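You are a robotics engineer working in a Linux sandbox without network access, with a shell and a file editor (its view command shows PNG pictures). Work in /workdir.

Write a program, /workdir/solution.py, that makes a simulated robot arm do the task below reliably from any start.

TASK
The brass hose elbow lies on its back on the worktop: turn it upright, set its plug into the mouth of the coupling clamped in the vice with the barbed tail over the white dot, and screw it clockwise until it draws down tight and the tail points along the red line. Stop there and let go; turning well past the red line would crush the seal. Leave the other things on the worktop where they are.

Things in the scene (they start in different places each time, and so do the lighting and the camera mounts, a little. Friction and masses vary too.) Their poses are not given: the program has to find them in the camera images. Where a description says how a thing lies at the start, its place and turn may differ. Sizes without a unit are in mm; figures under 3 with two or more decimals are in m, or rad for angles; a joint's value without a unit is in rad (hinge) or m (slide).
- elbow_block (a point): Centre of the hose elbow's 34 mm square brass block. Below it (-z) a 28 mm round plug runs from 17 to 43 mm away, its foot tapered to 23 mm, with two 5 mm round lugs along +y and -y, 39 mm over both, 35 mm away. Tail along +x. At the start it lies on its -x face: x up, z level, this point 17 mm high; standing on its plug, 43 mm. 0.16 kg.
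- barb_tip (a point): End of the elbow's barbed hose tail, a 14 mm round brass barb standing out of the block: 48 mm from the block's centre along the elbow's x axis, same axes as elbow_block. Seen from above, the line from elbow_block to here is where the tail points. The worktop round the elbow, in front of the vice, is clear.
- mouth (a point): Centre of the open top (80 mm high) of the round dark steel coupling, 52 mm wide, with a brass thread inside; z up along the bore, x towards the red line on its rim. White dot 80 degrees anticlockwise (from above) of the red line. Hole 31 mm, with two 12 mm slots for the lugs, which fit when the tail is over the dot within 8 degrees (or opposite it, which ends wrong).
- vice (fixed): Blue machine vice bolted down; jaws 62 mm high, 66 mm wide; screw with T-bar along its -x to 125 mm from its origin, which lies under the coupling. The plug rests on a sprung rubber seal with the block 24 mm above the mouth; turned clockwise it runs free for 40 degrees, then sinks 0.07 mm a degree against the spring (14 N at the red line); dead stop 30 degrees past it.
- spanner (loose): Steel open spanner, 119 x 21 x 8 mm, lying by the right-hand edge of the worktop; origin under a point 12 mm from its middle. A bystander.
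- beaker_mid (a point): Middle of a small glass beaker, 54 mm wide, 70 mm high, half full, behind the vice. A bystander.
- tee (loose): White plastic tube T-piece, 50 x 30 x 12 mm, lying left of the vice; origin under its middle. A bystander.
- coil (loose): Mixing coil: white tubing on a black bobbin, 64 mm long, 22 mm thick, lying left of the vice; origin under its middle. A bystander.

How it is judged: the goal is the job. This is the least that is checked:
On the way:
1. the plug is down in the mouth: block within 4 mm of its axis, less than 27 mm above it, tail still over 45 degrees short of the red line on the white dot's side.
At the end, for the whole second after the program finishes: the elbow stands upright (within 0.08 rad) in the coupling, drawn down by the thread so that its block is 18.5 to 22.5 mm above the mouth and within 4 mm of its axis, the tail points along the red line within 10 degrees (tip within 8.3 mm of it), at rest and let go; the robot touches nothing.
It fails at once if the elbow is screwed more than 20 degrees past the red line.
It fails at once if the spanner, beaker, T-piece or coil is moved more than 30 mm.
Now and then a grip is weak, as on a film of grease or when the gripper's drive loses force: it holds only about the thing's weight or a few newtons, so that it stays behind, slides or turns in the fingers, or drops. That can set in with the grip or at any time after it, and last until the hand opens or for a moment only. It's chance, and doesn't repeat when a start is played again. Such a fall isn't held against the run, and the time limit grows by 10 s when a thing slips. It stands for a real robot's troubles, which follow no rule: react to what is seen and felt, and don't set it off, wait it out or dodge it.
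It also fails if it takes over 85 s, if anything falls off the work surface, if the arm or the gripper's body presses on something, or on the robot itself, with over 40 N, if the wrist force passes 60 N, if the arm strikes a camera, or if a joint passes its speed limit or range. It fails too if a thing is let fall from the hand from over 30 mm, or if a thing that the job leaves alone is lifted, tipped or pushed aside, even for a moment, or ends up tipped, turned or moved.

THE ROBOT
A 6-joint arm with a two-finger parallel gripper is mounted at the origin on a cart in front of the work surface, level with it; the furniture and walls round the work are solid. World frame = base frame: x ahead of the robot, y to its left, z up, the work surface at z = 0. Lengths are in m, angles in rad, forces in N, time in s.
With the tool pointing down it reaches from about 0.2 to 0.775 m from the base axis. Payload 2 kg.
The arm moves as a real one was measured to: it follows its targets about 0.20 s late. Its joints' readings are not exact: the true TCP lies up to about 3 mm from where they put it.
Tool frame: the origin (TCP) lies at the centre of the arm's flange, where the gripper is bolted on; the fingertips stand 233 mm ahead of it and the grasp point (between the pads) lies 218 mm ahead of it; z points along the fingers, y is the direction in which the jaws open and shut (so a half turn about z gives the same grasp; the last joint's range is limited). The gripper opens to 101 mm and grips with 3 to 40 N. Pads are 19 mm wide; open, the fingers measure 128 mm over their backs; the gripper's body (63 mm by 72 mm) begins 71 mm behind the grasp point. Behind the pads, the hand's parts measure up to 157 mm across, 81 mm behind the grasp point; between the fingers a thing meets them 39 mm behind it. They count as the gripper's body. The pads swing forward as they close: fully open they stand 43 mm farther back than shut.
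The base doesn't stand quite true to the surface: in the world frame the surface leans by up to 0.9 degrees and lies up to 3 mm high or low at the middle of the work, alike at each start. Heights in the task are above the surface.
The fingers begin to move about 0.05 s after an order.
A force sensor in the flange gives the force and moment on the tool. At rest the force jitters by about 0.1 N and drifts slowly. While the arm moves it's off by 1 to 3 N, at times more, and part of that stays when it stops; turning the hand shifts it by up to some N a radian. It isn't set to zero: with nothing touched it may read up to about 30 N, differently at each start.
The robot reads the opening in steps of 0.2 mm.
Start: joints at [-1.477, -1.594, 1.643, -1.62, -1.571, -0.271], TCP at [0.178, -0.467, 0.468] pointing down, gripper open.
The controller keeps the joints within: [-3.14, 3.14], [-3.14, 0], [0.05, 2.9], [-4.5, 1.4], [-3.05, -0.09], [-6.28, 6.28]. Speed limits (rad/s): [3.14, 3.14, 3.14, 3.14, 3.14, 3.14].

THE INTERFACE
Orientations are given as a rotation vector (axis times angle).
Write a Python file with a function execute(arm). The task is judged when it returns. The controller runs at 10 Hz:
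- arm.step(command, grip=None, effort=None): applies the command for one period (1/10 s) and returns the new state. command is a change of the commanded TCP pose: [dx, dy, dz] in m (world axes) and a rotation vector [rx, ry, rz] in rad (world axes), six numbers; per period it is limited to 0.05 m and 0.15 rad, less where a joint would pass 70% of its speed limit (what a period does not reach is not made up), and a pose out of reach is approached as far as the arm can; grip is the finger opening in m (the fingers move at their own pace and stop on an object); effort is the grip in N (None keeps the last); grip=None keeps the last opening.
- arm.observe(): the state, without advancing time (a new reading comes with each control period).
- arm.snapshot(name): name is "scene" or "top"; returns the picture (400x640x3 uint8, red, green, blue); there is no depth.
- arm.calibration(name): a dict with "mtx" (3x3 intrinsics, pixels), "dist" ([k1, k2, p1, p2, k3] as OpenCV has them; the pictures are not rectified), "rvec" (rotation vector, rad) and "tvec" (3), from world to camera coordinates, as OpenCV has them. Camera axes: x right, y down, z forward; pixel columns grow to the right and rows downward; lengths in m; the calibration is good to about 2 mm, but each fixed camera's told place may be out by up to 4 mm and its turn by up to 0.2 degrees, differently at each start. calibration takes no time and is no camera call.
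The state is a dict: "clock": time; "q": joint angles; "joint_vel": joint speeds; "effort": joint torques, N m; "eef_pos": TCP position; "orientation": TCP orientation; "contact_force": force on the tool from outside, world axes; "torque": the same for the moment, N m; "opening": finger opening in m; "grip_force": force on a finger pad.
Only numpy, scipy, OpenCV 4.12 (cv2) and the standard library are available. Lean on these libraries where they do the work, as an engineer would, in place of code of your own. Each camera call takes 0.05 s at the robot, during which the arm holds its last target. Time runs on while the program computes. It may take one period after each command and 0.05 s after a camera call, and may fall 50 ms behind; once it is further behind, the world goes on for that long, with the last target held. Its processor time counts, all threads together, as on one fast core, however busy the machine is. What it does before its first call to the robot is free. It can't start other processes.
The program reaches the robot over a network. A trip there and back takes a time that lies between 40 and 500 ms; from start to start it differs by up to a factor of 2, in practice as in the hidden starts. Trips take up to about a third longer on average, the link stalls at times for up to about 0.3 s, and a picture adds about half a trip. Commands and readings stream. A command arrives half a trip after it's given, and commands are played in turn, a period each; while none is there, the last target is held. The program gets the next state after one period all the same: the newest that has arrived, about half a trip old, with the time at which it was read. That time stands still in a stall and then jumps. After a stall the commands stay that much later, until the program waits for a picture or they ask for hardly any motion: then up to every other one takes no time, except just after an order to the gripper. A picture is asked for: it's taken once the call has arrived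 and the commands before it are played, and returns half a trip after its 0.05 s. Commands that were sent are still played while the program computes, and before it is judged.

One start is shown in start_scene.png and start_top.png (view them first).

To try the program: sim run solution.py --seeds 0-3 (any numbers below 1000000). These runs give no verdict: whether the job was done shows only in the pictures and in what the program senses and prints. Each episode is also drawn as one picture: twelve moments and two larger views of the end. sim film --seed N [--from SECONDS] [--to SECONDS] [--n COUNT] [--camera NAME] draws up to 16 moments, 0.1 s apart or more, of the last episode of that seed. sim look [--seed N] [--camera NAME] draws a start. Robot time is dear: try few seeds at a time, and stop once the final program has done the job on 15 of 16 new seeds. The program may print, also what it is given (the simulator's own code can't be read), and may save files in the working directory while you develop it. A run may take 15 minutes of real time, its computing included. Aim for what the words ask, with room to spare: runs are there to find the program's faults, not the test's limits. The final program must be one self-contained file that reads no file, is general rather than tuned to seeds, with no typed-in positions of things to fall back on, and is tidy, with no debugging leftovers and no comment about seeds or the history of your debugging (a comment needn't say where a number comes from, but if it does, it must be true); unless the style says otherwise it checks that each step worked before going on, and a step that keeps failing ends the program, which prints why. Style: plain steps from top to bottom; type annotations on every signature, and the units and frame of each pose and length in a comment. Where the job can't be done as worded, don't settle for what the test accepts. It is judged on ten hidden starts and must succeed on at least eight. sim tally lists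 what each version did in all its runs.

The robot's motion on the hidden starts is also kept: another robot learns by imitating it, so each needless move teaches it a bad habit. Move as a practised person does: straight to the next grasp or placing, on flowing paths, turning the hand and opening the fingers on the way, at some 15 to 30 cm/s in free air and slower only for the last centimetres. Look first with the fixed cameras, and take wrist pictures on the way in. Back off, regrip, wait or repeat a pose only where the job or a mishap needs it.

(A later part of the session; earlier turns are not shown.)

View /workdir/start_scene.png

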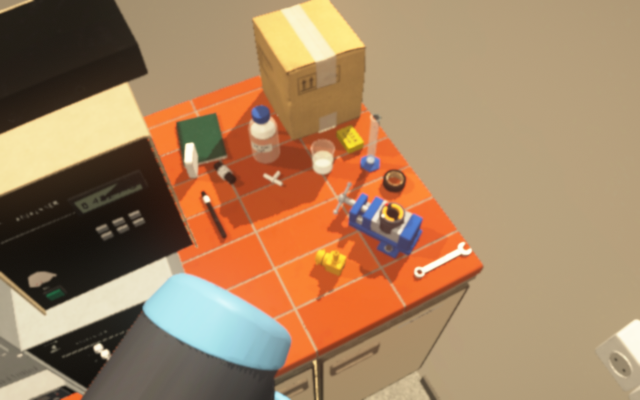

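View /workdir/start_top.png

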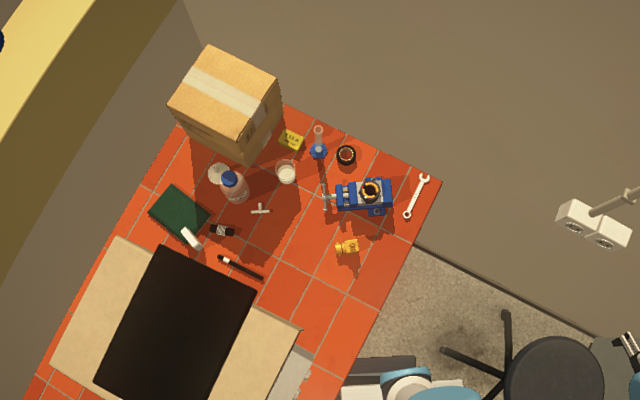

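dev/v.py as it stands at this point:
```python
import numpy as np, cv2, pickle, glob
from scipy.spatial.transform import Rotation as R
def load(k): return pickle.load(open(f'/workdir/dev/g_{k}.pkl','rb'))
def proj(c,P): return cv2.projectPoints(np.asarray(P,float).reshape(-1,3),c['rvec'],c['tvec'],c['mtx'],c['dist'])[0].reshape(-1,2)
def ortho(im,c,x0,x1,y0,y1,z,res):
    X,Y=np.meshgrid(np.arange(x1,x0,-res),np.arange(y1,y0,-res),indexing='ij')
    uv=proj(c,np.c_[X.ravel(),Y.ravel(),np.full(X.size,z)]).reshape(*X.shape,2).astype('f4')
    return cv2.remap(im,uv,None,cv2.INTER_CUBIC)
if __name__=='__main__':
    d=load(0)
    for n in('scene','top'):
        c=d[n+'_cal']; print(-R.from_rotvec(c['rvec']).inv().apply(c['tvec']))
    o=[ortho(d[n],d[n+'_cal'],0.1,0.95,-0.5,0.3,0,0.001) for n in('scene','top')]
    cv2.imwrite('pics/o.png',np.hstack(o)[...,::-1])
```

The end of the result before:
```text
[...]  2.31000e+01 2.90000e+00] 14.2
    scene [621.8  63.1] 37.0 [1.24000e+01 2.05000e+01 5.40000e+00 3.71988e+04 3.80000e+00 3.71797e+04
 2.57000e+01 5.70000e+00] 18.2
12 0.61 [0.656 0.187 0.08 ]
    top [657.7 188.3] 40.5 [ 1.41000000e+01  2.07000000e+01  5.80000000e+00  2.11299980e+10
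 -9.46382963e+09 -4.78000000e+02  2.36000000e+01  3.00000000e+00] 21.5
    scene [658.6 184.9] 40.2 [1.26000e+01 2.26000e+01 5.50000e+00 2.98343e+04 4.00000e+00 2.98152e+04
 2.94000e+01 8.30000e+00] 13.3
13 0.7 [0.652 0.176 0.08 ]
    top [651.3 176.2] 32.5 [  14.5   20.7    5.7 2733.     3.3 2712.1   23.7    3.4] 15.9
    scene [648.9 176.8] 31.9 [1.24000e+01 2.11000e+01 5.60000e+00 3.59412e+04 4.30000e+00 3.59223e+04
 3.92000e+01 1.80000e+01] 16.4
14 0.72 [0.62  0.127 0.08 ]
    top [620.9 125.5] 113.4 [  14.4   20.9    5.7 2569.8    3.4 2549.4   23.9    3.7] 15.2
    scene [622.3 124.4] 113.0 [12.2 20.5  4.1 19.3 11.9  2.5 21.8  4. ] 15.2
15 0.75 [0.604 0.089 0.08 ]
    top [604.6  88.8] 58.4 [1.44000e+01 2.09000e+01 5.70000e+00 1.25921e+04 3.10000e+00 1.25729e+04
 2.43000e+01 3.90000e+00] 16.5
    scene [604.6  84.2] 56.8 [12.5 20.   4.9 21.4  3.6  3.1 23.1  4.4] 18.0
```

```bash
cd /workdir; cat > dev/p1.py <<'E'
"""Stand the hose elbow on its plug, set it into the coupling and screw it to the red line.

Lengths are in m, angles in rad, forces in N. Points and directions are in the world frame
unless a comment says otherwise. A heading is an angle about world z, anticlockwise from x.
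Elbow frame: origin in the block's centre, x along the tail, -z along the plug.
"""
from __future__ import annotations

from dataclasses import dataclass
from typing import Any, Callable

import cv2
import numpy as np
from scipy.interpolate import BPoly
from scipy.optimize import least_squares
from scipy.spatial.transform import Rotation
from scipy.special import expit

X, Y, Z = np.eye(3)
MOUTH_HEIGHT = 0.080  # m above the worktop
DOT_ANGLE = np.radians(80)  # from the red line to the white dot, anticlockwise


class StepFailed(Exception):
    """A step of the job did not work; the text says why."""


def level(heading: float) -> np.ndarray:
    """Level unit vector (world) with this heading."""
    return np.array([np.cos(heading), np.sin(heading), 0.0])


def heading_of(vector: np.ndarray) -> float:
    """Heading of a world vector."""
    return float(np.arctan2(vector[1], vector[0]))


def wrap(angle: float, period: float = 2 * np.pi) -> float:
    """The equivalent angle nearest to zero."""
    return (angle + period / 2) % period - period / 2


# ---------------------------------------------------------------- seeing

class View:
    """One picture with its camera's calibration."""

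    def __init__(self, arm: Any, name: str) -> None:
        self.rgb = arm.snapshot(name).astype(np.float32)
        self.cal = arm.calibration(name)
        self.blur = {"top": 0.5, "scene": 0.9}[name]  # softness of an edge, pixels
        self.to_world = Rotation.from_rotvec(self.cal["rvec"]).inv()
        self.eye = -self.to_world.apply(self.cal["tvec"])  # camera centre, world, m
        red, green, blue = (self.rgb + 1).transpose(2, 0, 1)
        self.yellow = (green - blue) / red  # high on brass, lit or shaded
        self.warm = (red - blue) / red > 0.45  # brass or bare tile, so nothing that hides brass

    def project(self, points: np.ndarray) -> np.ndarray:
        """Pixels (n, 2) of world points (m)."""
        cal = self.cal
        return cv2.projectPoints(points.reshape(-1, 3), cal["rvec"], cal["tvec"],
                                 cal["mtx"], cal["dist"])[0].reshape(-1, 2)

    def lift(self, pixels: np.ndarray, height: float) -> np.ndarray:
        """World points (n, 3; m) that the pixels show, if they lie at this height (m)."""
        flat = cv2.undistortPoints(np.asarray(pixels, float).reshape(-1, 1, 2),
                                   self.cal["mtx"], self.cal["dist"]).reshape(-1, 2)
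        rays = self.to_world.apply(np.c_[flat, np.ones(len(flat))])
        return self.eye + rays * (height - self.eye[2]) / rays[:, 2:]

    def window(self, point: np.ndarray, half: int) -> tuple[np.ndarray, tuple[slice, slice]]:
        """Corner pixel and array slices of a square of the picture round a world point (m)."""
        size = 2 * half + 1
        corner = np.clip(self.project(point)[0].round().astype(int) - half,
                         0, np.array(self.warm.shape[::-1]) - size)
        return corner, np.s_[corner[1]:corner[1] + size, corner[0]:corner[0] + size]


def fit_mouth(view: View, near: np.ndarray) -> tuple[np.ndarray, float, float]:
    """Mouth centre (world, m), red line's heading and share of the pattern explained."""
    grid = np.mgrid[-15:16, -15:16].T.reshape(-1, 2)
    radius = np.linalg.norm(view.lift(view.project(near) + grid, MOUTH_HEIGHT) - near, axis=1)
    ring = (np.abs(radius - 0.018) < 0.003).reshape(31, 31).astype(np.float32)
    corner, box = view.window(near, 40)
    brass = (view.rgb[box][..., :2].min(axis=2) - view.rgb[box][..., 2]).clip(0)
    best = cv2.minMaxLoc(cv2.matchTemplate(brass, ring, cv2.TM_CCOEFF_NORMED))[3]
    pixels = corner + best + 15 + grid
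    points = 1000 * view.lift(pixels, MOUTH_HEIGHT)[:, :2]  # world, mm

    def misfit(pose: np.ndarray, rim: np.ndarray) -> np.ndarray:
        """Colours of the rim's pixels less its pattern at pose = (x, y in mm, heading)."""
        spot = ((points[rim] - pose[:2]) @ [1, 1j]) * np.exp(-1j * pose[2])  # mouth frame, mm
        from_dot = spot * np.exp(-1j * DOT_ANGLE)
        depth = [abs(spot) - 18,  # how far inside: rim, thread less its slots, line, dot
                 np.minimum(3.1 - abs(abs(spot) - 17.6), abs(from_dot.real) - 5.7),
                 3.0 - np.maximum(abs(spot.imag), abs(spot.real - 22.5)),
                 3.2 - abs(from_dot - 23.5)]
        parts = np.c_[np.ones(len(spot)), expit(np.array(depth).T / (1.3 * view.blur))]
        colours = view.rgb[pixels[rim, 1], pixels[rim, 0]]
        return (colours - parts @ np.linalg.lstsq(parts, colours, rcond=None)[0]).ravel()

    centre = points[len(points) // 2]
    rim = np.linalg.norm(points - centre, axis=1) < 24.5
    turns = np.radians(np.arange(0, 360, 10))
    starts = [np.r_[centre, turn] for turn in turns]
    first = min(starts, key=lambda pose: np.sum(misfit(pose, rim) ** 2))
    fits = [least_squares(misfit, first + [0, 0, half], args=(rim,)) for half in (0, np.pi)]
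    pose = min(fits, key=lambda fit: fit.cost).x
    rim = np.linalg.norm(points - pose[:2], axis=1) < 24.5
    fit = least_squares(misfit, pose, args=(rim,))
    spread = view.rgb[pixels[rim, 1], pixels[rim, 0]].var(axis=0).mean()
    return np.r_[fit.x[:2] / 1000, MOUTH_HEIGHT], fit.x[2], 1 - fit.fun.var() / spread


def find_mouth(top: View, scene: View) -> tuple[np.ndarray, float]:
    """Mouth centre (world, m, as the top camera has it) and the red line's heading."""
    red, green, blue = top.rgb.transpose(2, 0, 1)
    paint = ((blue > 1.35 * red) & (blue > 1.15 * green) & (blue > 50)).astype(np.uint8)
    paint = cv2.morphologyEx(paint, cv2.MORPH_CLOSE, np.ones((9, 9)))
    _, _, stats, centres = cv2.connectedComponentsWithStats(paint)
    for blob in 1 + np.argsort(-stats[1:, cv2.CC_STAT_AREA])[:4]:
        mouth, line, match = fit_mouth(top, top.lift(centres[blob], MOUTH_HEIGHT)[0])
        if match > 0.7:
            other, other_line, _ = fit_mouth(scene, mouth)
            if np.linalg.norm(other - mouth) < 0.02 and abs(wrap(other_line - line)) < 0.1:
                line += wrap(other_line - line) / 3
            return mouth, wrap(line)
    raise StepFailed("the coupling's mouth is not to be seen")


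def rod(axis: int, sections: list[tuple[float, float]], centre: np.ndarray) -> np.ndarray:
    """Outline points of a round part from its (place along the axis, radius) sections."""
    turns = np.linspace(0, 2 * np.pi, 12, endpoint=False)
    rings = [np.c_[np.full(12, along), radius * np.cos(turns), radius * np.sin(turns)]
             for along, radius in sections]
    return np.roll(np.vstack(rings), axis, axis=1) + centre


# The elbow's convex parts (elbow frame, m): block, plug, lugs, tail.
PARTS = [0.017 * (2.0 * np.indices((2, 2, 2)).reshape(3, -1).T - 1),
         rod(2, [(-0.017, 0.014), (-0.039, 0.014), (-0.043, 0.0115)], 0 * Z),
         rod(1, [(-0.0195, 0.0025), (0.0195, 0.0025)], -0.035 * Z),
         rod(0, [(0.017, 0.007), (0.048, 0.007)], 0 * Z)]

# The ways it can rest: the axis that points up (elbow frame) and the block's height (m).
RESTS = {"plug": (Z, 0.043), "back": (X, 0.017), "head": (-Z, 0.017),
         "left side": (-Y, 0.018), "right side": (Y, 0.018)}


@dataclass
class Elbow:
    rest: str  # key of RESTS
    centre: np.ndarray  # of the block, world, m
    turn: Rotation  # elbow frame to world
    misfit: float = 0.0  # mismatched share of its outline in the pictures


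def resting(rest: str, yaw: float) -> Rotation:
    """Elbow frame to world for this way of resting, turned by yaw about world z."""
    return Rotation.from_rotvec(yaw * Z) * Rotation.align_vectors([Z], [RESTS[rest][0]])[0]


class Outline:
    """The brass that a view shows round a point, to compare the elbow's shape with."""

    def __init__(self, view: View, near: np.ndarray) -> None:
        self.view = view
        self.corner, box = view.window(near, 30)
        yellow, self.known = view.yellow[box], view.warm[box]
        tile, brass = np.percentile(np.r_[yellow[self.known], 0.0], [40, 97])
        self.brass = np.clip((yellow - tile) / max(brass - tile, 0.2) * 1.6 - 0.25, 0, 1)
        self.area = max(self.brass[self.known].sum(), 1.0)  # pixels

    def difference(self, centre: np.ndarray, turn: Rotation) -> np.ndarray:
        """Drawn less seen brass per pixel, for a block centre (world, m) and turn."""
        fine = np.zeros((4 * len(self.brass),) * 2, np.uint8)
        for part in PARTS:
            pixels = 4 * (self.view.project(centre + turn.apply(part)) - self.corner) + 1.5
            cv2.fillConvexPoly(fine, cv2.convexHull((16 * pixels).astype(np.int32)), 255, shift=4)
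        drawn = cv2.resize(fine, self.brass.shape, interpolation=cv2.INTER_AREA) / 255
        drawn = cv2.GaussianBlur(drawn, (0, 0), self.view.blur)
        return (drawn - self.brass)[self.known] / np.sqrt(self.area)


def fit_elbow(outline: Outline, rest: str, centre: np.ndarray, yaw: float) -> Elbow:
    """The best fitting place and yaw near a guess (block centre: world, m)."""
    def difference(shift: np.ndarray) -> np.ndarray:
        return outline.difference(centre + np.r_[shift[:2], 0] / 1000,
                                  resting(rest, yaw + shift[2] / 30))

    def slopes(shift: np.ndarray) -> np.ndarray:
        return np.array([difference(shift + step / 2) - difference(shift - step / 2)
                         for step in np.eye(3)]).T

    fit = least_squares(difference, np.zeros(3), slopes, x_scale=5.0, max_nfev=10, ftol=1e-3)
    return Elbow(rest, centre + np.r_[fit.x[:2], 0] / 1000,
                 resting(rest, yaw + fit.x[2] / 30), 2 * fit.cost)
E
cat > dev/t1.py <<'E'
from p1 import *
from v import load
import time,glob
class Fake:
    def __init__(s,d): s.d=d
    def snapshot(s,n): return s.d[n]
    def calibration(s,n): return s.d[n+'_cal']
ims=[]
for k in range(len(glob.glob('g_*.pkl'))):
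    a=Fake(load(k));t=time.process_time();top,sc=View(a,'top'),View(a,'scene');m,l=find_mouth(top,sc);t1=time.process_time()
    o=[];r=[]
    for v in(top,sc):
        mask=((v.yellow>(.42 if v is top else .53))&(v.rgb[...,1]>.72*v.rgb[...,0])).astype('u1');n,_,st,c=cv2.connectedComponentsWithStats(mask)
        P=v.lift(c[1:],.02);ok=(np.linalg.norm(P-m,axis=1)<.3)&(P[:,0]<m[0]-.05);p=P[np.argmax(st[1:,4]*ok)];p[2]=.017
        O=Outline(v,p)
        y=min(np.radians(np.arange(0,360,20)),key=lambda y:(O.difference(p+resting('back',y).apply(Z)*.01,resting('back',y))**2).sum())
        e=fit_elbow(O,'back',p+resting('back',y).apply(Z)*.01,y);o+=[(e.centre[:2]*1000).round(1),np.degrees(heading_of(e.turn.apply(Z))).round(1),round(e.misfit,3)]
        D=np.zeros(O.brass.shape);D[O.known]=O.difference(e.centre,e.turn)*np.sqrt(O.area);r+=[O.brass*255,D*127+128]
    ims.append(np.vstack(r))
    print(k,m[:2].round(4),np.degrees(l).round(1),round(fit_mouth(top,m)[2],2),*o,round(t1-t,2),round(time.process_time()-t1,2))
cv2.imwrite('../pics/z.png',cv2.resize(np.hstack(ims[:9]),None,fx=3,fy=3,interpolation=0))
E
cd dev; OMP_NUM_THREADS=1 python3 t1.py
```

View /workdir/pics/z.png

```text
0 [0.6325 0.1302] 92.6 0.94 [471.3 129.8] -122.1 0.041 [469.7 134.1] -121.2 0.208 0.05 0.07
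1 [0.6182 0.0978] 32.2 0.94 [478.  121.3] -113.3 0.059 [474.7 126.7] -113.5 0.183 0.05 0.08
2 [0.5698 0.153 ] 87.1 0.94 [488.3  67.8] -88.4 0.072 [494.5  65.2] -87.7 0.122 0.04 0.08
3 [0.626  0.1164] 54.5 0.93 [516.1  18.1] -101.6 0.067 [519.   22.8] -99.7 0.119 0.04 0.07
4 [0.6383 0.0674] 43.2 0.94 [517.2  91.2] -99.1 0.096 [522.3  93.8] -99.0 0.367 0.04 0.05
5 [0.6066 0.0998] 36.2 0.93 [413.   94.2] -117.0 0.059 [418.4  96.9] -117.5 0.108 0.04 0.05
6 [0.6011 0.1351] 65.4 0.94 [467.8  60.1] -78.2 0.091 [472.5  65.1] -77.4 0.168 0.05 0.06
7 [0.5729 0.1679] 106.3 0.94 [485.   51.6] -115.3 0.052 [483.3  54.1] -116.8 0.157 0.04 0.06
8 [0.5614 0.1878] 80.2 0.94 [423.2 112.2] -97.9 0.124 [430.4 116.1] -100.0 0.427 0.04 0.06
9 [0.6171 0.0671] 107.1 0.93 [413.7  86. ] -118.8 0.075 [416.9  88.7] -118.4 0.121 0.04 0.05
10 [0.6035 0.1417] 129.7 0.93 [456.3  52. ] -128.9 0.062 [452.5  56.6] -131.9 0.116 0.04 0.06
11 [0.6211 0.0634] 37.7 0.95 [514.2  88.9] -111.0 0.033 [517.4  90.7] -109.2 0.121 0.04 0.07
12 [0.6577 0.1884] 40.7 0.93 [426.9 107.1] -93.0 0.055 [428.3 104.7] -93.4 0.138 0.04 0.07
13 [0.6513 0.1762] 32.4 0.93 [486.3 131.8] -100.4 0.078 [485.5 134.7] -98.7 0.136 0.04 0.06
14 [0.6209 0.1256] 113.4 0.94 [498.7 131.6] -102.6 0.06 [502.4 132.4] -100.6 0.201 0.04 0.06
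15 [0.6046 0.0888] 57.9 0.93 [425.1 110.3] -98.3 0.09 [426.5 110. ] -97.3 0.215 0.04 0.06
[ WARN:0@2.002] global loadsave.cpp:1063 imwrite_ Unsupported depth image for selected encoder is fallbacked to CV_8U.
```

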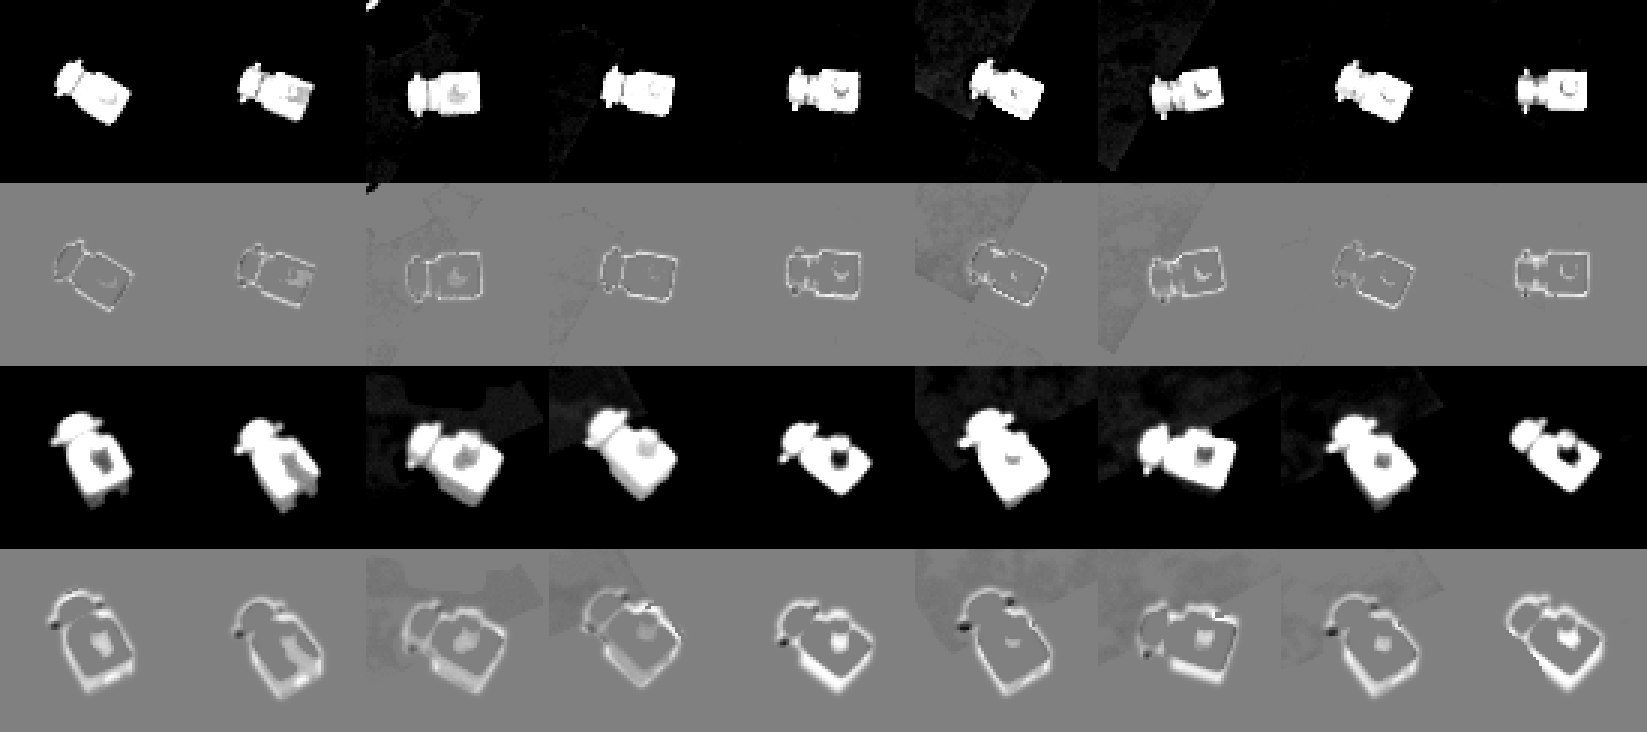

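```bash
cd /workdir; python3 - <<'E'
s=open('dev/p1.py').read()
s=s.replace("self.yellow = (green - blue) / red  # high on brass, lit or shaded","self.yellow = (green - blue) / np.maximum(red - blue, 0.5 * red)  # high on brass")
s=s.replace("(red - blue) / red > 0.45","(red - blue) / red > 0.4")
open('dev/p1.py','w').write(s)
E
cd dev; sed -i 's/(.42 if v is top else .53)/.66/' t1.py; OMP_NUM_THREADS=1 python3 t1.py
cat > harness.py <<'E'

_execute = execute
def execute(arm):
    import pickle, glob, traceback
    log=[]; pics=[]
    class W:
        def step(s,c,grip=None,effort=None):
            if 'tamper' in globals(): c,grip,effort=tamper(log,c,grip,effort)
            st=arm.step(c,grip=grip,effort=effort); log.append(dict(st,cmd=np.array(c),grip=grip,eff=effort)); return st
        def observe(s): return arm.observe()
        def calibration(s,n): return arm.calibration(n)
        def snapshot(s,n):
            im=arm.snapshot(n); pics.append((n,im,arm.calibration(n),arm.observe())); return im
    try: _execute(W())
    except Exception: print(traceback.format_exc())
    k=len(glob.glob('/workdir/dev/r_*.pkl')); print('log',k)
    pickle.dump((log,pics),open(f'/workdir/dev/r_{k}.pkl','wb'))
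E
cat > x1.py <<'E'

DOWN=Rotation.from_rotvec(np.pi*X)
def attitude(pose): return Rotation.from_rotvec([pose[3],pose[4],0])*Rotation.from_rotvec(pose[5]*Z)*DOWN
def lean(h,t): return t*level(h+np.pi/2)[:2]
REACH=.214
class Hand:
    def __init__(s,arm):
        s.arm=arm;s.state=arm.observe();r=Rotation.from_rotvec(s.state['orientation'])
        s.pose=np.r_[s.state['eef_pos']+REACH*r.apply(Z),0,0,heading_of(r.apply(X))]
    def step(s,pose,grip=None,effort=None):
        a,b=attitude(s.pose),attitude(pose)
        s.state=s.arm.step(np.r_[pose[:3]-s.pose[:3]-REACH*(b.apply(Z)-a.apply(Z)),(b*a.inv()).as_rotvec()],grip=grip,effort=effort);s.pose=pose.copy()
    def glide(s,*poses,speed=.3,grip=None):
        c=BPoly(np.array([s.pose,*poses])[:,None],[0,1]);u=np.linspace(0,1,100);P=c(u);d=np.diff(P,axis=0)
        cost=np.r_[0,np.cumsum(np.maximum(np.linalg.norm(d[:,:3],axis=1)/speed,np.linalg.norm(d[:,3:],axis=1)/1.25))]
        ramp=min(.5,cost[-1]);n=int(np.ceil((cost[-1]+ramp)/.1));t=(np.arange(n)+.5)*.1
        v=np.minimum(1,np.minimum(t,t[::-1])/ramp)
        for f in np.cumsum(v)/v.sum(): s.step(c(np.interp(f*cost[-1],cost,u)),grip)
    def wait(s,n,**k):
        for i in range(n): s.step(s.pose,**k)
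    def at(s): return s.state['eef_pos']+REACH*Rotation.from_rotvec(s.state['orientation']).apply(Z)
    def rep(s,n): print(n,round(s.state['clock'],2),(s.at()*1000).round(1),((s.at()-s.pose[:3])*1000).round(1),s.state['contact_force'].round(1),round(s.state['opening'],4),round(s.state['grip_force'],1),s.state['q'].round(2))
def up(p,z): return p+np.r_[0,0,z,0,0,0]
def execute(arm):
    top,sc=View(arm,'top'),View(arm,'scene');m,l=find_mouth(top,sc);v=top
    mask=((v.yellow>.66)&v.warm).astype('u1');n,_,st,c=cv2.connectedComponentsWithStats(mask)
    P=v.lift(c[1:],.02);ok=(np.linalg.norm(P-m,axis=1)<.3)&(P[:,0]<m[0]-.05);p=P[np.argmax(st[1:,4]*ok)];p[2]=.017
    O=Outline(v,p)
    y=min(np.radians(np.arange(0,360,20)),key=lambda y:(O.difference(p+resting('back',y).apply(Z)*.01,resting('back',y))**2).sum())
    e=fit_elbow(O,'back',p+resting('back',y).apply(Z)*.01,y);u=heading_of(e.turn.apply(Z));print(m,l,e.centre,u)
    h=Hand(arm);spin=h.pose[5]+wrap(u-h.pose[5],np.pi);t=np.radians(40)
    ax=level(u)*np.sin(t)+Z*np.cos(t)
    g=np.r_[e.centre+.008*ax,lean(u,t),spin];back=np.r_[ax,0,0,0]
    h.glide(g+.16*back,g+.1*back,g+.02*back,grip=.065);h.glide(g,speed=.06);h.wait(3);h.rep('pre');View(arm,'top');View(arm,'scene')
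    h.wait(10,grip=0,effort=20);h.rep('grip');View(arm,'top')
    w=heading_of(m)-np.radians(130);t=np.pi/2-t;ax=level(w)*np.sin(t)+Z*np.cos(t)
    spot=m-.135*level(heading_of(m));spot[2]=.043
    s2=spin+wrap(w-u)+np.pi*(1 if wrap(w-u)<0 else -1)
    g2=np.r_[spot+.008*ax,lean(w,t),s2]
    h.glide(up(g,.06),up(g2,.04),up(g2,.014));h.wait(4);h.rep('hov');f0=h.state['contact_force'][2];View(arm,'top');View(arm,'scene')
    for i in range(50):
        h.step(up(h.pose,-.0006))
        if h.state['contact_force'][2]-f0>4: break
    h.rep('touch');h.wait(5);h.rep('touch');zt=h.pose[2]
    h.wait(8,grip=.06);h.rep('open');top=View(arm,'top');View(arm,'scene')
    yaw=w;e2=fit_elbow(Outline(top,spot),'plug',spot,yaw);print(spot,e2.centre,w,heading_of(e2.turn.apply(X)),e2.misfit)
    g3=np.r_[spot[:2],zt-g2[2]+.043+.003,0,0,s2]
    h.glide(up((g3+h.pose)/2,.01),g3);h.wait(3);View(arm,'top');View(arm,'scene');h.wait(8,grip=0,effort=20);h.rep('grip2')
    mm=m-(e2.centre-spot);g4=np.r_[mm[:2],g3[2]+.08,0,0,s2+wrap(l+DOT_ANGLE-w)]
    h.glide(up(g3,.15),up(g4,.04),up(g4,.01));h.wait(4);h.rep('hov');f0=h.state['contact_force'];View(arm,'top');View(arm,'scene')
    for i in range(60):
        h.step(up(h.pose,-.0006))
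        if np.linalg.norm(h.state['contact_force']-f0)>7: break
    h.rep('touch');h.wait(5);h.rep('touch');print('depth',g4[2]-h.pose[2])
    if g4[2]-h.pose[2]>.015:
        p0=h.pose.copy()
        for a in np.linspace(0,80,41):
            h.step(p0+np.r_[0,0,-max(0,a-45)*.00007,0,0,-np.radians(a)])
            if np.linalg.norm(h.state['contact_force']-f0)>35: break
        h.wait(5);h.rep('screwed');h.wait(6,grip=.06);h.glide(up(h.pose,.05));h.wait(2);View(arm,'top');View(arm,'scene')
E
cat p1.py x1.py harness.py > run.py; cd ..; sim run dev/run.py --seeds 0
```

```text
0 [0.6325 0.1302] 92.6 0.94 [471.2 129.7] -121.9 0.057 [469.6 134. ] -121.7 0.277 0.05 0.06
1 [0.6182 0.0978] 32.2 0.94 [478.1 121.2] -114.2 0.121 [475.  127.9] -116.0 0.329 0.05 0.07
2 [0.5698 0.153 ] 87.1 0.94 [488.2  67.9] -88.3 0.096 [494.9  65.1] -86.9 0.127 0.04 0.07
3 [0.626  0.1164] 54.5 0.93 [515.8  18.1] -101.7 0.078 [518.3  22.9] -100.9 0.115 0.04 0.07
4 [0.6383 0.0674] 43.2 0.94 [517.6  90.8] -99.7 0.213 [523.1  94.4] -100.0 0.503 0.04 0.05
5 [0.6066 0.0998] 36.2 0.93 [413.1  94.2] -117.7 0.123 [418.5  97.1] -119.5 0.185 0.04 0.06
6 [0.6011 0.1351] 65.4 0.94 [467.9  60. ] -78.0 0.12 [474.   65.4] -74.5 0.226 0.04 0.07
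7 [0.5729 0.1679] 106.3 0.94 [485.3  51.5] -115.4 0.123 [483.7  54.8] -120.0 0.232 0.04 0.05
8 [0.5614 0.1878] 80.2 0.94 [423.4 111.9] -97.9 0.207 [430.2 116.9] -99.6 0.534 0.04 0.06
9 [0.6171 0.0671] 107.1 0.93 [413.8  85.9] -118.2 0.121 [416.7  88.7] -118.6 0.125 0.04 0.07
10 [0.6035 0.1417] 129.7 0.93 [456.6  51.7] -127.5 0.124 [453.1  57.1] -135.3 0.181 0.04 0.07
11 [0.6211 0.0634] 37.7 0.95 [523.6 111.7] 67.1 0.18 [517.5  90.9] -109.9 0.14 0.04 0.07
12 [0.6577 0.1884] 40.7 0.93 [427.  106.9] -93.3 0.115 [429.2 105.2] -94.2 0.276 0.04 0.06
13 [0.6513 0.1762] 32.4 0.93 [486.2 131.7] -100.3 0.126 [485.5 134.6] -100.0 0.191 0.04 0.06
14 [0.6209 0.1256] 113.4 0.94 [498.5 131.5] -103.4 0.108 [503.5 133.1] -100.0 0.248 0.04 0.06
15 [0.6046 0.0888] 57.9 0.93 [425.3 110.2] -98.8 0.229 [427.3 110. ] -94.8 0.377 0.04 0.06
seed 0: ran (22.62 s, 0.07 s of it while the program computed)
  peaks (forces smoothed over 0.04 s; joint_speed as a share of its limit): {'wrist_N': 22.66, 'joint_speed': 0.39}
  printed:
    [0.63249357 0.13024184 0.08      ] 1.6165191749685288 [0.47136674 0.12991051 0.017     ] -2.1111952581509357
    pre 4.22 [468.6 125.3  23.4] [-0.2 -0.2  0.3] [  9.2   8.1 -14.9] 0.0651 0.0 [-0.5  -1.51  2.49 -2.59 -0.87  1.62]
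    grip 5.52 [468.8 125.5  23.2] [0.1 0.  0.1] [  8.9   8.  -14.3] 0.0336 20.8 [-0.5  -1.51  2.49 -2.59 -0.87  1.62]
    hov 9.07 [497.2  97.6  62.2] [-0.1  0.   0.1] [  0.3   4.3 -23.2] 0.0336 20.6 [-0.63 -1.49  2.39 -2.31 -0.71  4.5 ]
    touch 12.25 [497.5  97.7  46.5] [0.2 0.  1.8] [ -0.6   4.8 -14.8] 0.0336 21.3 [-0.63 -1.45  2.41 -2.37 -0.71  4.5 ]
    touch 12.75 [498.4  97.8  46.2] [1.  0.1 1.5] [-4.2  3.9  0.4] 0.0336 22.6 [-0.63 -1.44  2.41 -2.37 -0.71  4.5 ]
    open 13.56 [497.4  97.6  44.7] [ 0.  0. -0.] [  1.3   4.6 -21.1] 0.06 0.0 [-0.63 -1.44  2.41 -2.37 -0.71  4.5 ]
    [0.5002678  0.10301417 0.043     ] [0.50430558 0.10431135 0.043     ] -2.06584857154907 -2.0903608642800213 0.09407476712359214
    grip2 16.4 [500.5 103.   42.8] [ 0.2 -0.   0.2] [  0.1   2.9 -16.7] 0.0336 19.1 [-0.06 -1.4   2.01 -2.18 -1.57  5.15]
    hov 18.53 [626.6  97.  132.8] [ -1.9 -31.9   0.2] [  0.5   8.9 -18.9] 0.0336 18.8 [-0.07 -1.23  1.53 -1.87 -1.54  6.28]
    touch 20.76 [627.2  96.6 123.2] [ -1.3 -32.4   2. ] [-1.2  8.9 -8.8] 0.0336 20.0 [-0.07 -1.22  1.54 -1.9  -1.54  6.28]
    touch 21.25 [627.6  96.6 123. ] [ -0.8 -32.4   1.8] [-3.9  8.8  1.5] 0.0336 21.2 [-0.07 -1.22  1.55 -1.9  -1.54  6.28]
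    depth 0.0013999999999998874
    log 0
seed 0 drawn, picture: /workdir/pics/film_17_0.png
1 run
[ WARN:0@1.839] global loadsave.cpp:1063 imwrite_ Unsupported depth image for selected encoder is fallbacked to CV_8U.
```

View /workdir/pics/film_17_0.png

```bash
cd /workdir/dev; cat > show.py <<'E'
import sys,pickle
from v import *
k=sys.argv[1];log,pics=pickle.load(open(f'r_{k}.pkl','rb'))
t=[]
for n,im,c,s in pics:
    u,v=proj(c,[.55,.11,.05])[0].astype(int);h=66 if n=='top' else 88
    x=cv2.resize(im[v-h:v+h,u-h:u+h],(396,396),interpolation=cv2.INTER_CUBIC);cv2.putText(x,'%s %.1f'%(n,s['clock']),(5,15),0,.5,(255,255,255));t.append(x)
while len(t)%4:t.append(t[0]*0)
cv2.imwrite('../pics/z.png',np.vstack([np.hstack(t[i:i+4]) for i in range(0,len(t),4)])[...,::-1])
E
cat > tr.py <<'E'
import sys,pickle
from v import *
np.set_printoptions(suppress=True,linewidth=200)
log,pics=pickle.load(open(f'r_{sys.argv[1]}.pkl','rb'))
for s in log:
    if float(sys.argv[2])<=s['clock']<=float(sys.argv[3]):
        r=R.from_rotvec(s['orientation'])
        print('%.2f'%s['clock'],(1000*(s['eef_pos']+.214*r.apply([0,0,1]))).round(1),'%.1f'%np.degrees(np.arctan2(*r.apply([0,1,0])[1::-1])),'dz%.1f'%(s['cmd'][2]*1000),s['contact_force'].round(1),s['torque'].round(2),'%.1f %.1f'%(s['opening']*1000,s['grip_force']),s['grip'])
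E
python3 show.py 0; python3 tr.py 0 4.3 5.6;python3 tr.py 0 8.5 13.5
```

View /workdir/pics/z.png

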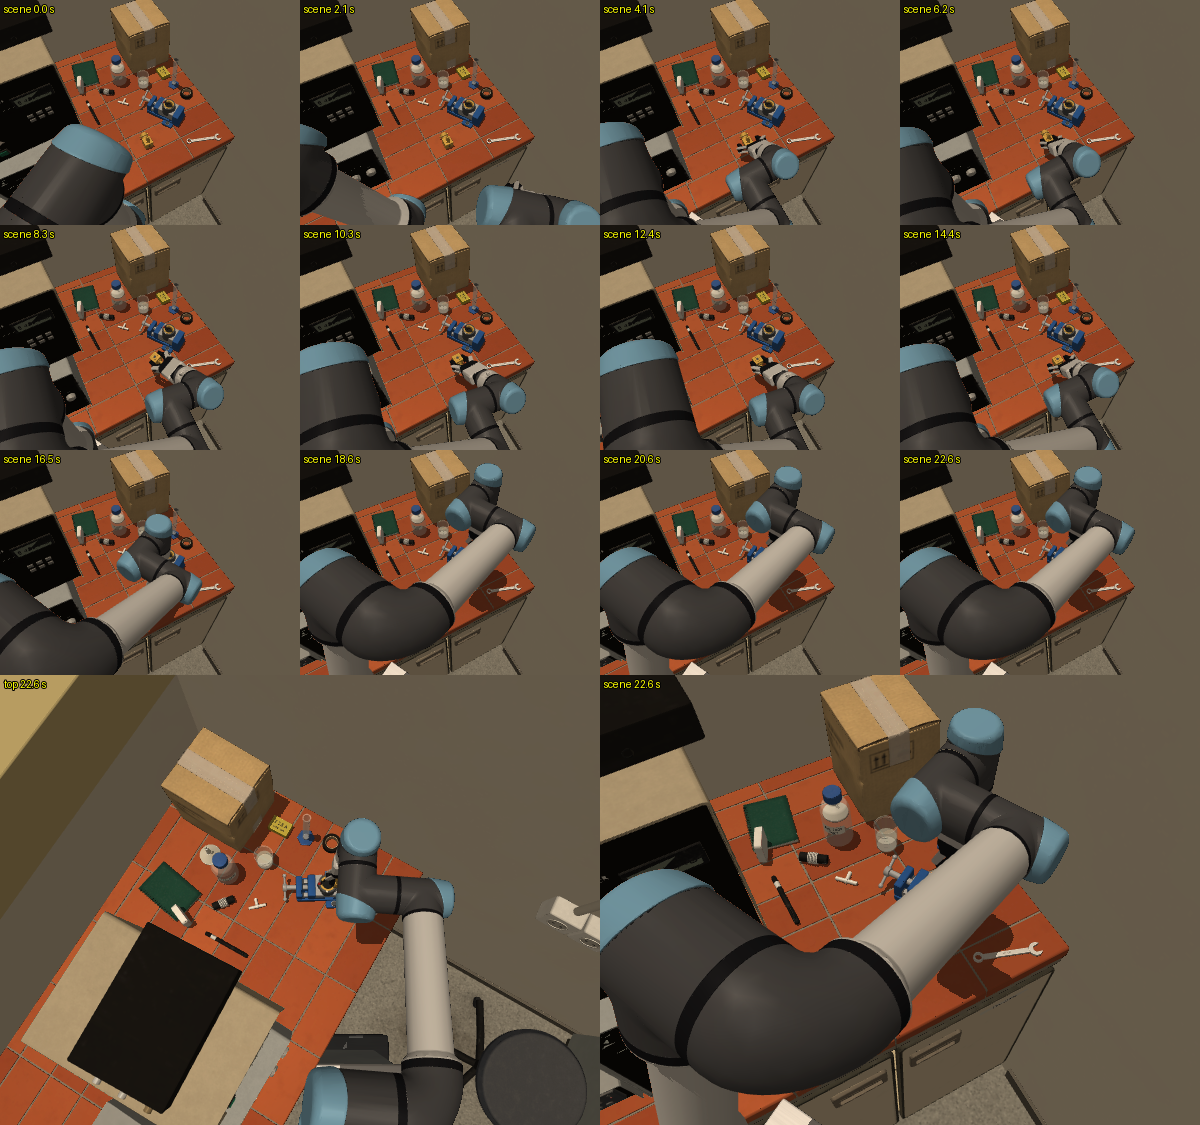

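```text
4.61 [468.7 125.5  23.1] 149.0 dz0.0 [  8.8   7.9 -15.4] [-0.93  0.61  0.03] 65.1 0.0 0
4.72 [468.7 125.5  23.1] 149.0 dz0.0 [  9.1   8.1 -15.6] [-0.94  0.6   0.03] 54.6 0.0 0
4.82 [468.7 125.5  23.1] 149.0 dz0.0 [  9.    8.  -15.6] [-0.94  0.61  0.03] 41.9 0.0 0
4.92 [468.8 125.5  23.2] 149.0 dz0.0 [  9.1   8.3 -14.3] [-0.73  0.5   0.07] 33.6 20.8 0
5.01 [468.8 125.5  23.2] 149.0 dz0.0 [  9.1   8.1 -14.5] [-0.74  0.45  0.03] 33.6 20.8 0
5.12 [468.8 125.5  23.2] 149.0 dz0.0 [  9.    8.1 -14.4] [-0.74  0.45  0.03] 33.6 20.8 0
5.22 [468.8 125.5  23.2] 149.0 dz0.0 [  9.    8.1 -14.3] [-0.74  0.44  0.03] 33.6 20.8 0
5.31 [468.8 125.5  23.2] 149.0 dz0.0 [  9.    8.1 -14.6] [-0.74  0.45  0.03] 33.6 20.8 0
5.42 [468.8 125.5  23.2] 149.0 dz0.0 [  9.1   8.2 -14.5] [-0.74  0.44  0.03] 33.6 20.8 0
5.52 [468.8 125.5  23.2] 149.0 dz0.0 [  8.9   8.  -14.3] [-0.73  0.44  0.02] 33.6 20.8 0
8.57 [495.8  99.   70.3] -22.4 dz-3.1 [  2.1   4.3 -24.2] [-2.06  0.89 -0.02] 33.6 20.6 None
8.67 [496.5  98.4  68. ] -25.1 dz-2.5 [  0.9   4.  -24.2] [-2.08  0.92 -0.01] 33.6 20.6 None
8.76 [496.9  98.   65.7] -26.7 dz0.0 [  2.7   5.5 -23.4] [-2.1   0.92 -0.04] 33.6 20.6 None
8.87 [497.1  97.8  63.5] -27.7 dz0.0 [  0.7   5.3 -23.7] [-2.1   0.93 -0.01] 33.6 20.6 None
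8.96 [497.2  97.7  62.6] -28.1 dz0.0 [  0.7   4.5 -23.1] [-2.1   0.94 -0.  ] 33.6 20.6 None
9.07 [497.2  97.6  62.2] -28.3 dz0.0 [  0.3   4.3 -23.2] [-2.1   0.94 -0.  ] 33.6 20.6 None
9.46 [497.2  97.6  62. ] -28.4 dz-0.6 [  0.6   4.7 -22.9] [-2.09  0.94  0.  ] 33.6 20.6 None
9.56 [497.3  97.6  61.9] -28.4 dz-0.6 [  0.7   4.8 -22.8] [-2.09  0.94  0.  ] 33.6 20.6 None
9.65 [497.2  97.6  61.5] -28.4 dz-0.6 [  0.6   4.1 -22.6] [-2.09  0.94  0.  ] 33.6 20.6 None
9.76 [497.2  97.6  61. ] -28.4 dz-0.6 [  0.7   4.1 -22.8] [-2.1   0.94 -0.  ] 33.6 20.6 None
9.86 [497.2  97.6  60.4] -28.4 dz-0.6 [  0.4   4.3 -22.8] [-2.09  0.92 -0.01] 33.6 20.6 None
9.95 [497.2  97.6  59.9] -28.4 dz-0.6 [  0.8   4.3 -22.4] [-2.08  0.93 -0.01] 33.6 20.6 None
10.06 [497.2  97.6  59.2] -28.4 dz-0.6 [  1.    4.9 -22.5] [-2.09  0.94 -0.  ] 33.6 20.6 None
10.16 [497.2  97.6  58.6] -28.4 dz-0.6 [  1.    5.1 -22.6] [-2.07  0.92 -0.01] 33.6 20.6 None
10.25 [497.2  97.6  58.1] -28.4 dz-0.6 [  0.6   4.7 -22.5] [-2.09  0.93 -0.01] 33.6 20.6 None
10.35 [497.2  97.6  57.5] -28.4 dz-0.6 [  1.1   4.2 -22.8] [-2.08  0.93 -0.01] 33.6 20.6 None
10.46 [497.2  97.6  56.8] -28.4 dz-0.6 [  1.2   4.9 -22.8] [-2.09  0.93 -0.01] 33.6 20.6 None
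10.55 [497.2  97.6  56.3] -28.4 dz-0.6 [  1.2   5.1 -22.7] [-2.08  0.93 -0.  ] 33.6 20.6 None
10.66 [497.2  97.6  55.7] -28.4 dz-0.6 [  1.7   4.5 -22.6] [-2.08  0.92 -0.02] 33.6 20.6 None
10.75 [497.2  97.6  55.1] -28.4 dz-0.6 [  0.8   4.9 -22.4] [-2.08  0.92 -0.02] 33.6 20.6 None
10.85 [497.2  97.6  54.5] -28.4 dz-0.6 [  0.8   5.  -22.6] [-2.07  0.92 -0.01] 33.6 20.6 None
10.96 [497.2  97.6  53.9] -28.4 dz-0.6 [  1.3   5.2 -23. ] [-2.08  0.92 -0.01] 33.6 20.6 None
11.06 [497.2  97.6  53.3] -28.4 dz-0.6 [  1.4   4.9 -22.9] [-2.08  0.93 -0.01] 33.6 20.6 None
11.16 [497.2  97.6  52.7] -28.4 dz-0.6 [  0.4   5.2 -23.3] [-2.1   0.93 -0.01] 33.6 20.6 None
11.26 [497.2  97.6  52.1] -28.4 dz-0.6 [  0.4   4.5 -23.3] [-2.1   0.93  0.  ] 33.6 20.6 None
11.36 [497.2  97.6  51.5] -28.4 dz-0.6 [  0.2   4.9 -23.5] [-2.1   0.95  0.01] 33.6 20.6 None
11.46 [497.2  97.6  50.9] -28.4 dz-0.6 [  1.    4.8 -23.6] [-2.1   0.94  0.  ] 33.6 20.6 None
11.55 [497.2  97.6  50.3] -28.4 dz-0.6 [  0.8   5.3 -23.4] [-2.1   0.94  0.01] 33.6 20.6 None
11.66 [497.2  97.6  49.7] -28.4 dz-0.6 [  0.8   5.  -22.9] [-2.09  0.93 -0.  ] 33.6 20.6 None
11.76 [497.2  97.6  49.1] -28.4 dz-0.6 [  1.    4.9 -23. ] [-2.1   0.93 -0.01] 33.6 20.6 None
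11.86 [497.2  97.6  48.5] -28.4 dz-0.6 [  1.1   5.1 -23.1] [-2.1   0.93 -0.01] 33.6 20.6 None
11.96 [497.2  97.6  47.9] -28.4 dz-0.6 [  2.    5.1 -23.5] [-2.1   0.92 -0.03] 33.6 20.6 None
12.06 [497.2  97.6  47.3] -28.4 dz-0.6 [  1.6   5.2 -23.7] [-2.11  0.92 -0.02] 33.6 20.6 None
12.16 [497.3  97.6  46.7] -28.4 dz-0.6 [  0.9   4.9 -21.1] [-1.62  0.77  0.07] 33.6 20.8 None
12.25 [497.5  97.7  46.5] -28.4 dz-0.6 [ -0.6   4.8 -14.8] [-0.33  0.4   0.35] 33.6 21.3 None
12.36 [497.9  97.7  46.4] -28.4 dz0.0 [-2.4  4.4 -7.6] [ 1.21 -0.06  0.65] 33.6 22.0 None
12.46 [498.2  97.7  46.3] -28.4 dz0.0 [-4.   4.2 -2.7] [ 2.21 -0.35  0.85] 33.6 22.4 None
12.56 [498.3  97.8  46.2] -28.4 dz0.0 [-3.9  4.1 -0.7] [ 2.63 -0.48  0.93] 33.6 22.5 None
12.65 [498.3  97.8  46.2] -28.4 dz0.0 [-3.9  4.   0.1] [ 2.78 -0.52  0.97] 33.6 22.6 None
12.75 [498.4  97.8  46.2] -28.4 dz0.0 [-4.2  3.9  0.4] [ 2.84 -0.53  0.98] 33.6 22.6 None
12.86 [498.4  97.8  46.2] -28.4 dz0.0 [-4.3  4.   0.3] [ 2.89 -0.51  1.01] 33.6 22.6 0.06
12.96 [497.4  97.6  44.9] -28.4 dz0.0 [  1.3   4.6 -21. ] [-1.71  0.73 -0.01] 43.8 0.0 0.06
13.06 [497.4  97.6  44.8] -28.4 dz0.0 [  1.3   4.6 -21.3] [-1.7   0.72 -0.01] 56.6 0.0 0.06
13.15 [497.4  97.6  44.7] -28.4 dz0.0 [  1.6   4.7 -21.3] [-1.7   0.72 -0.02] 60.0 0.0 0.06
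13.26 [497.4  97.6  44.7] -28.4 dz0.0 [  1.6   4.7 -21.3] [-1.7   0.72 -0.02] 60.0 0.0 0.06
13.36 [497.4  97.6  44.7] -28.4 dz0.0 [  1.3   4.9 -21.3] [-1.71  0.72 -0.02] 60.0 0.0 0.06
13.45 [497.4  97.6  44.7] -28.4 dz0.0 [  1.2   4.8 -21.2] [-1.7   0.71 -0.02] 60.0 0.0 0.06
```

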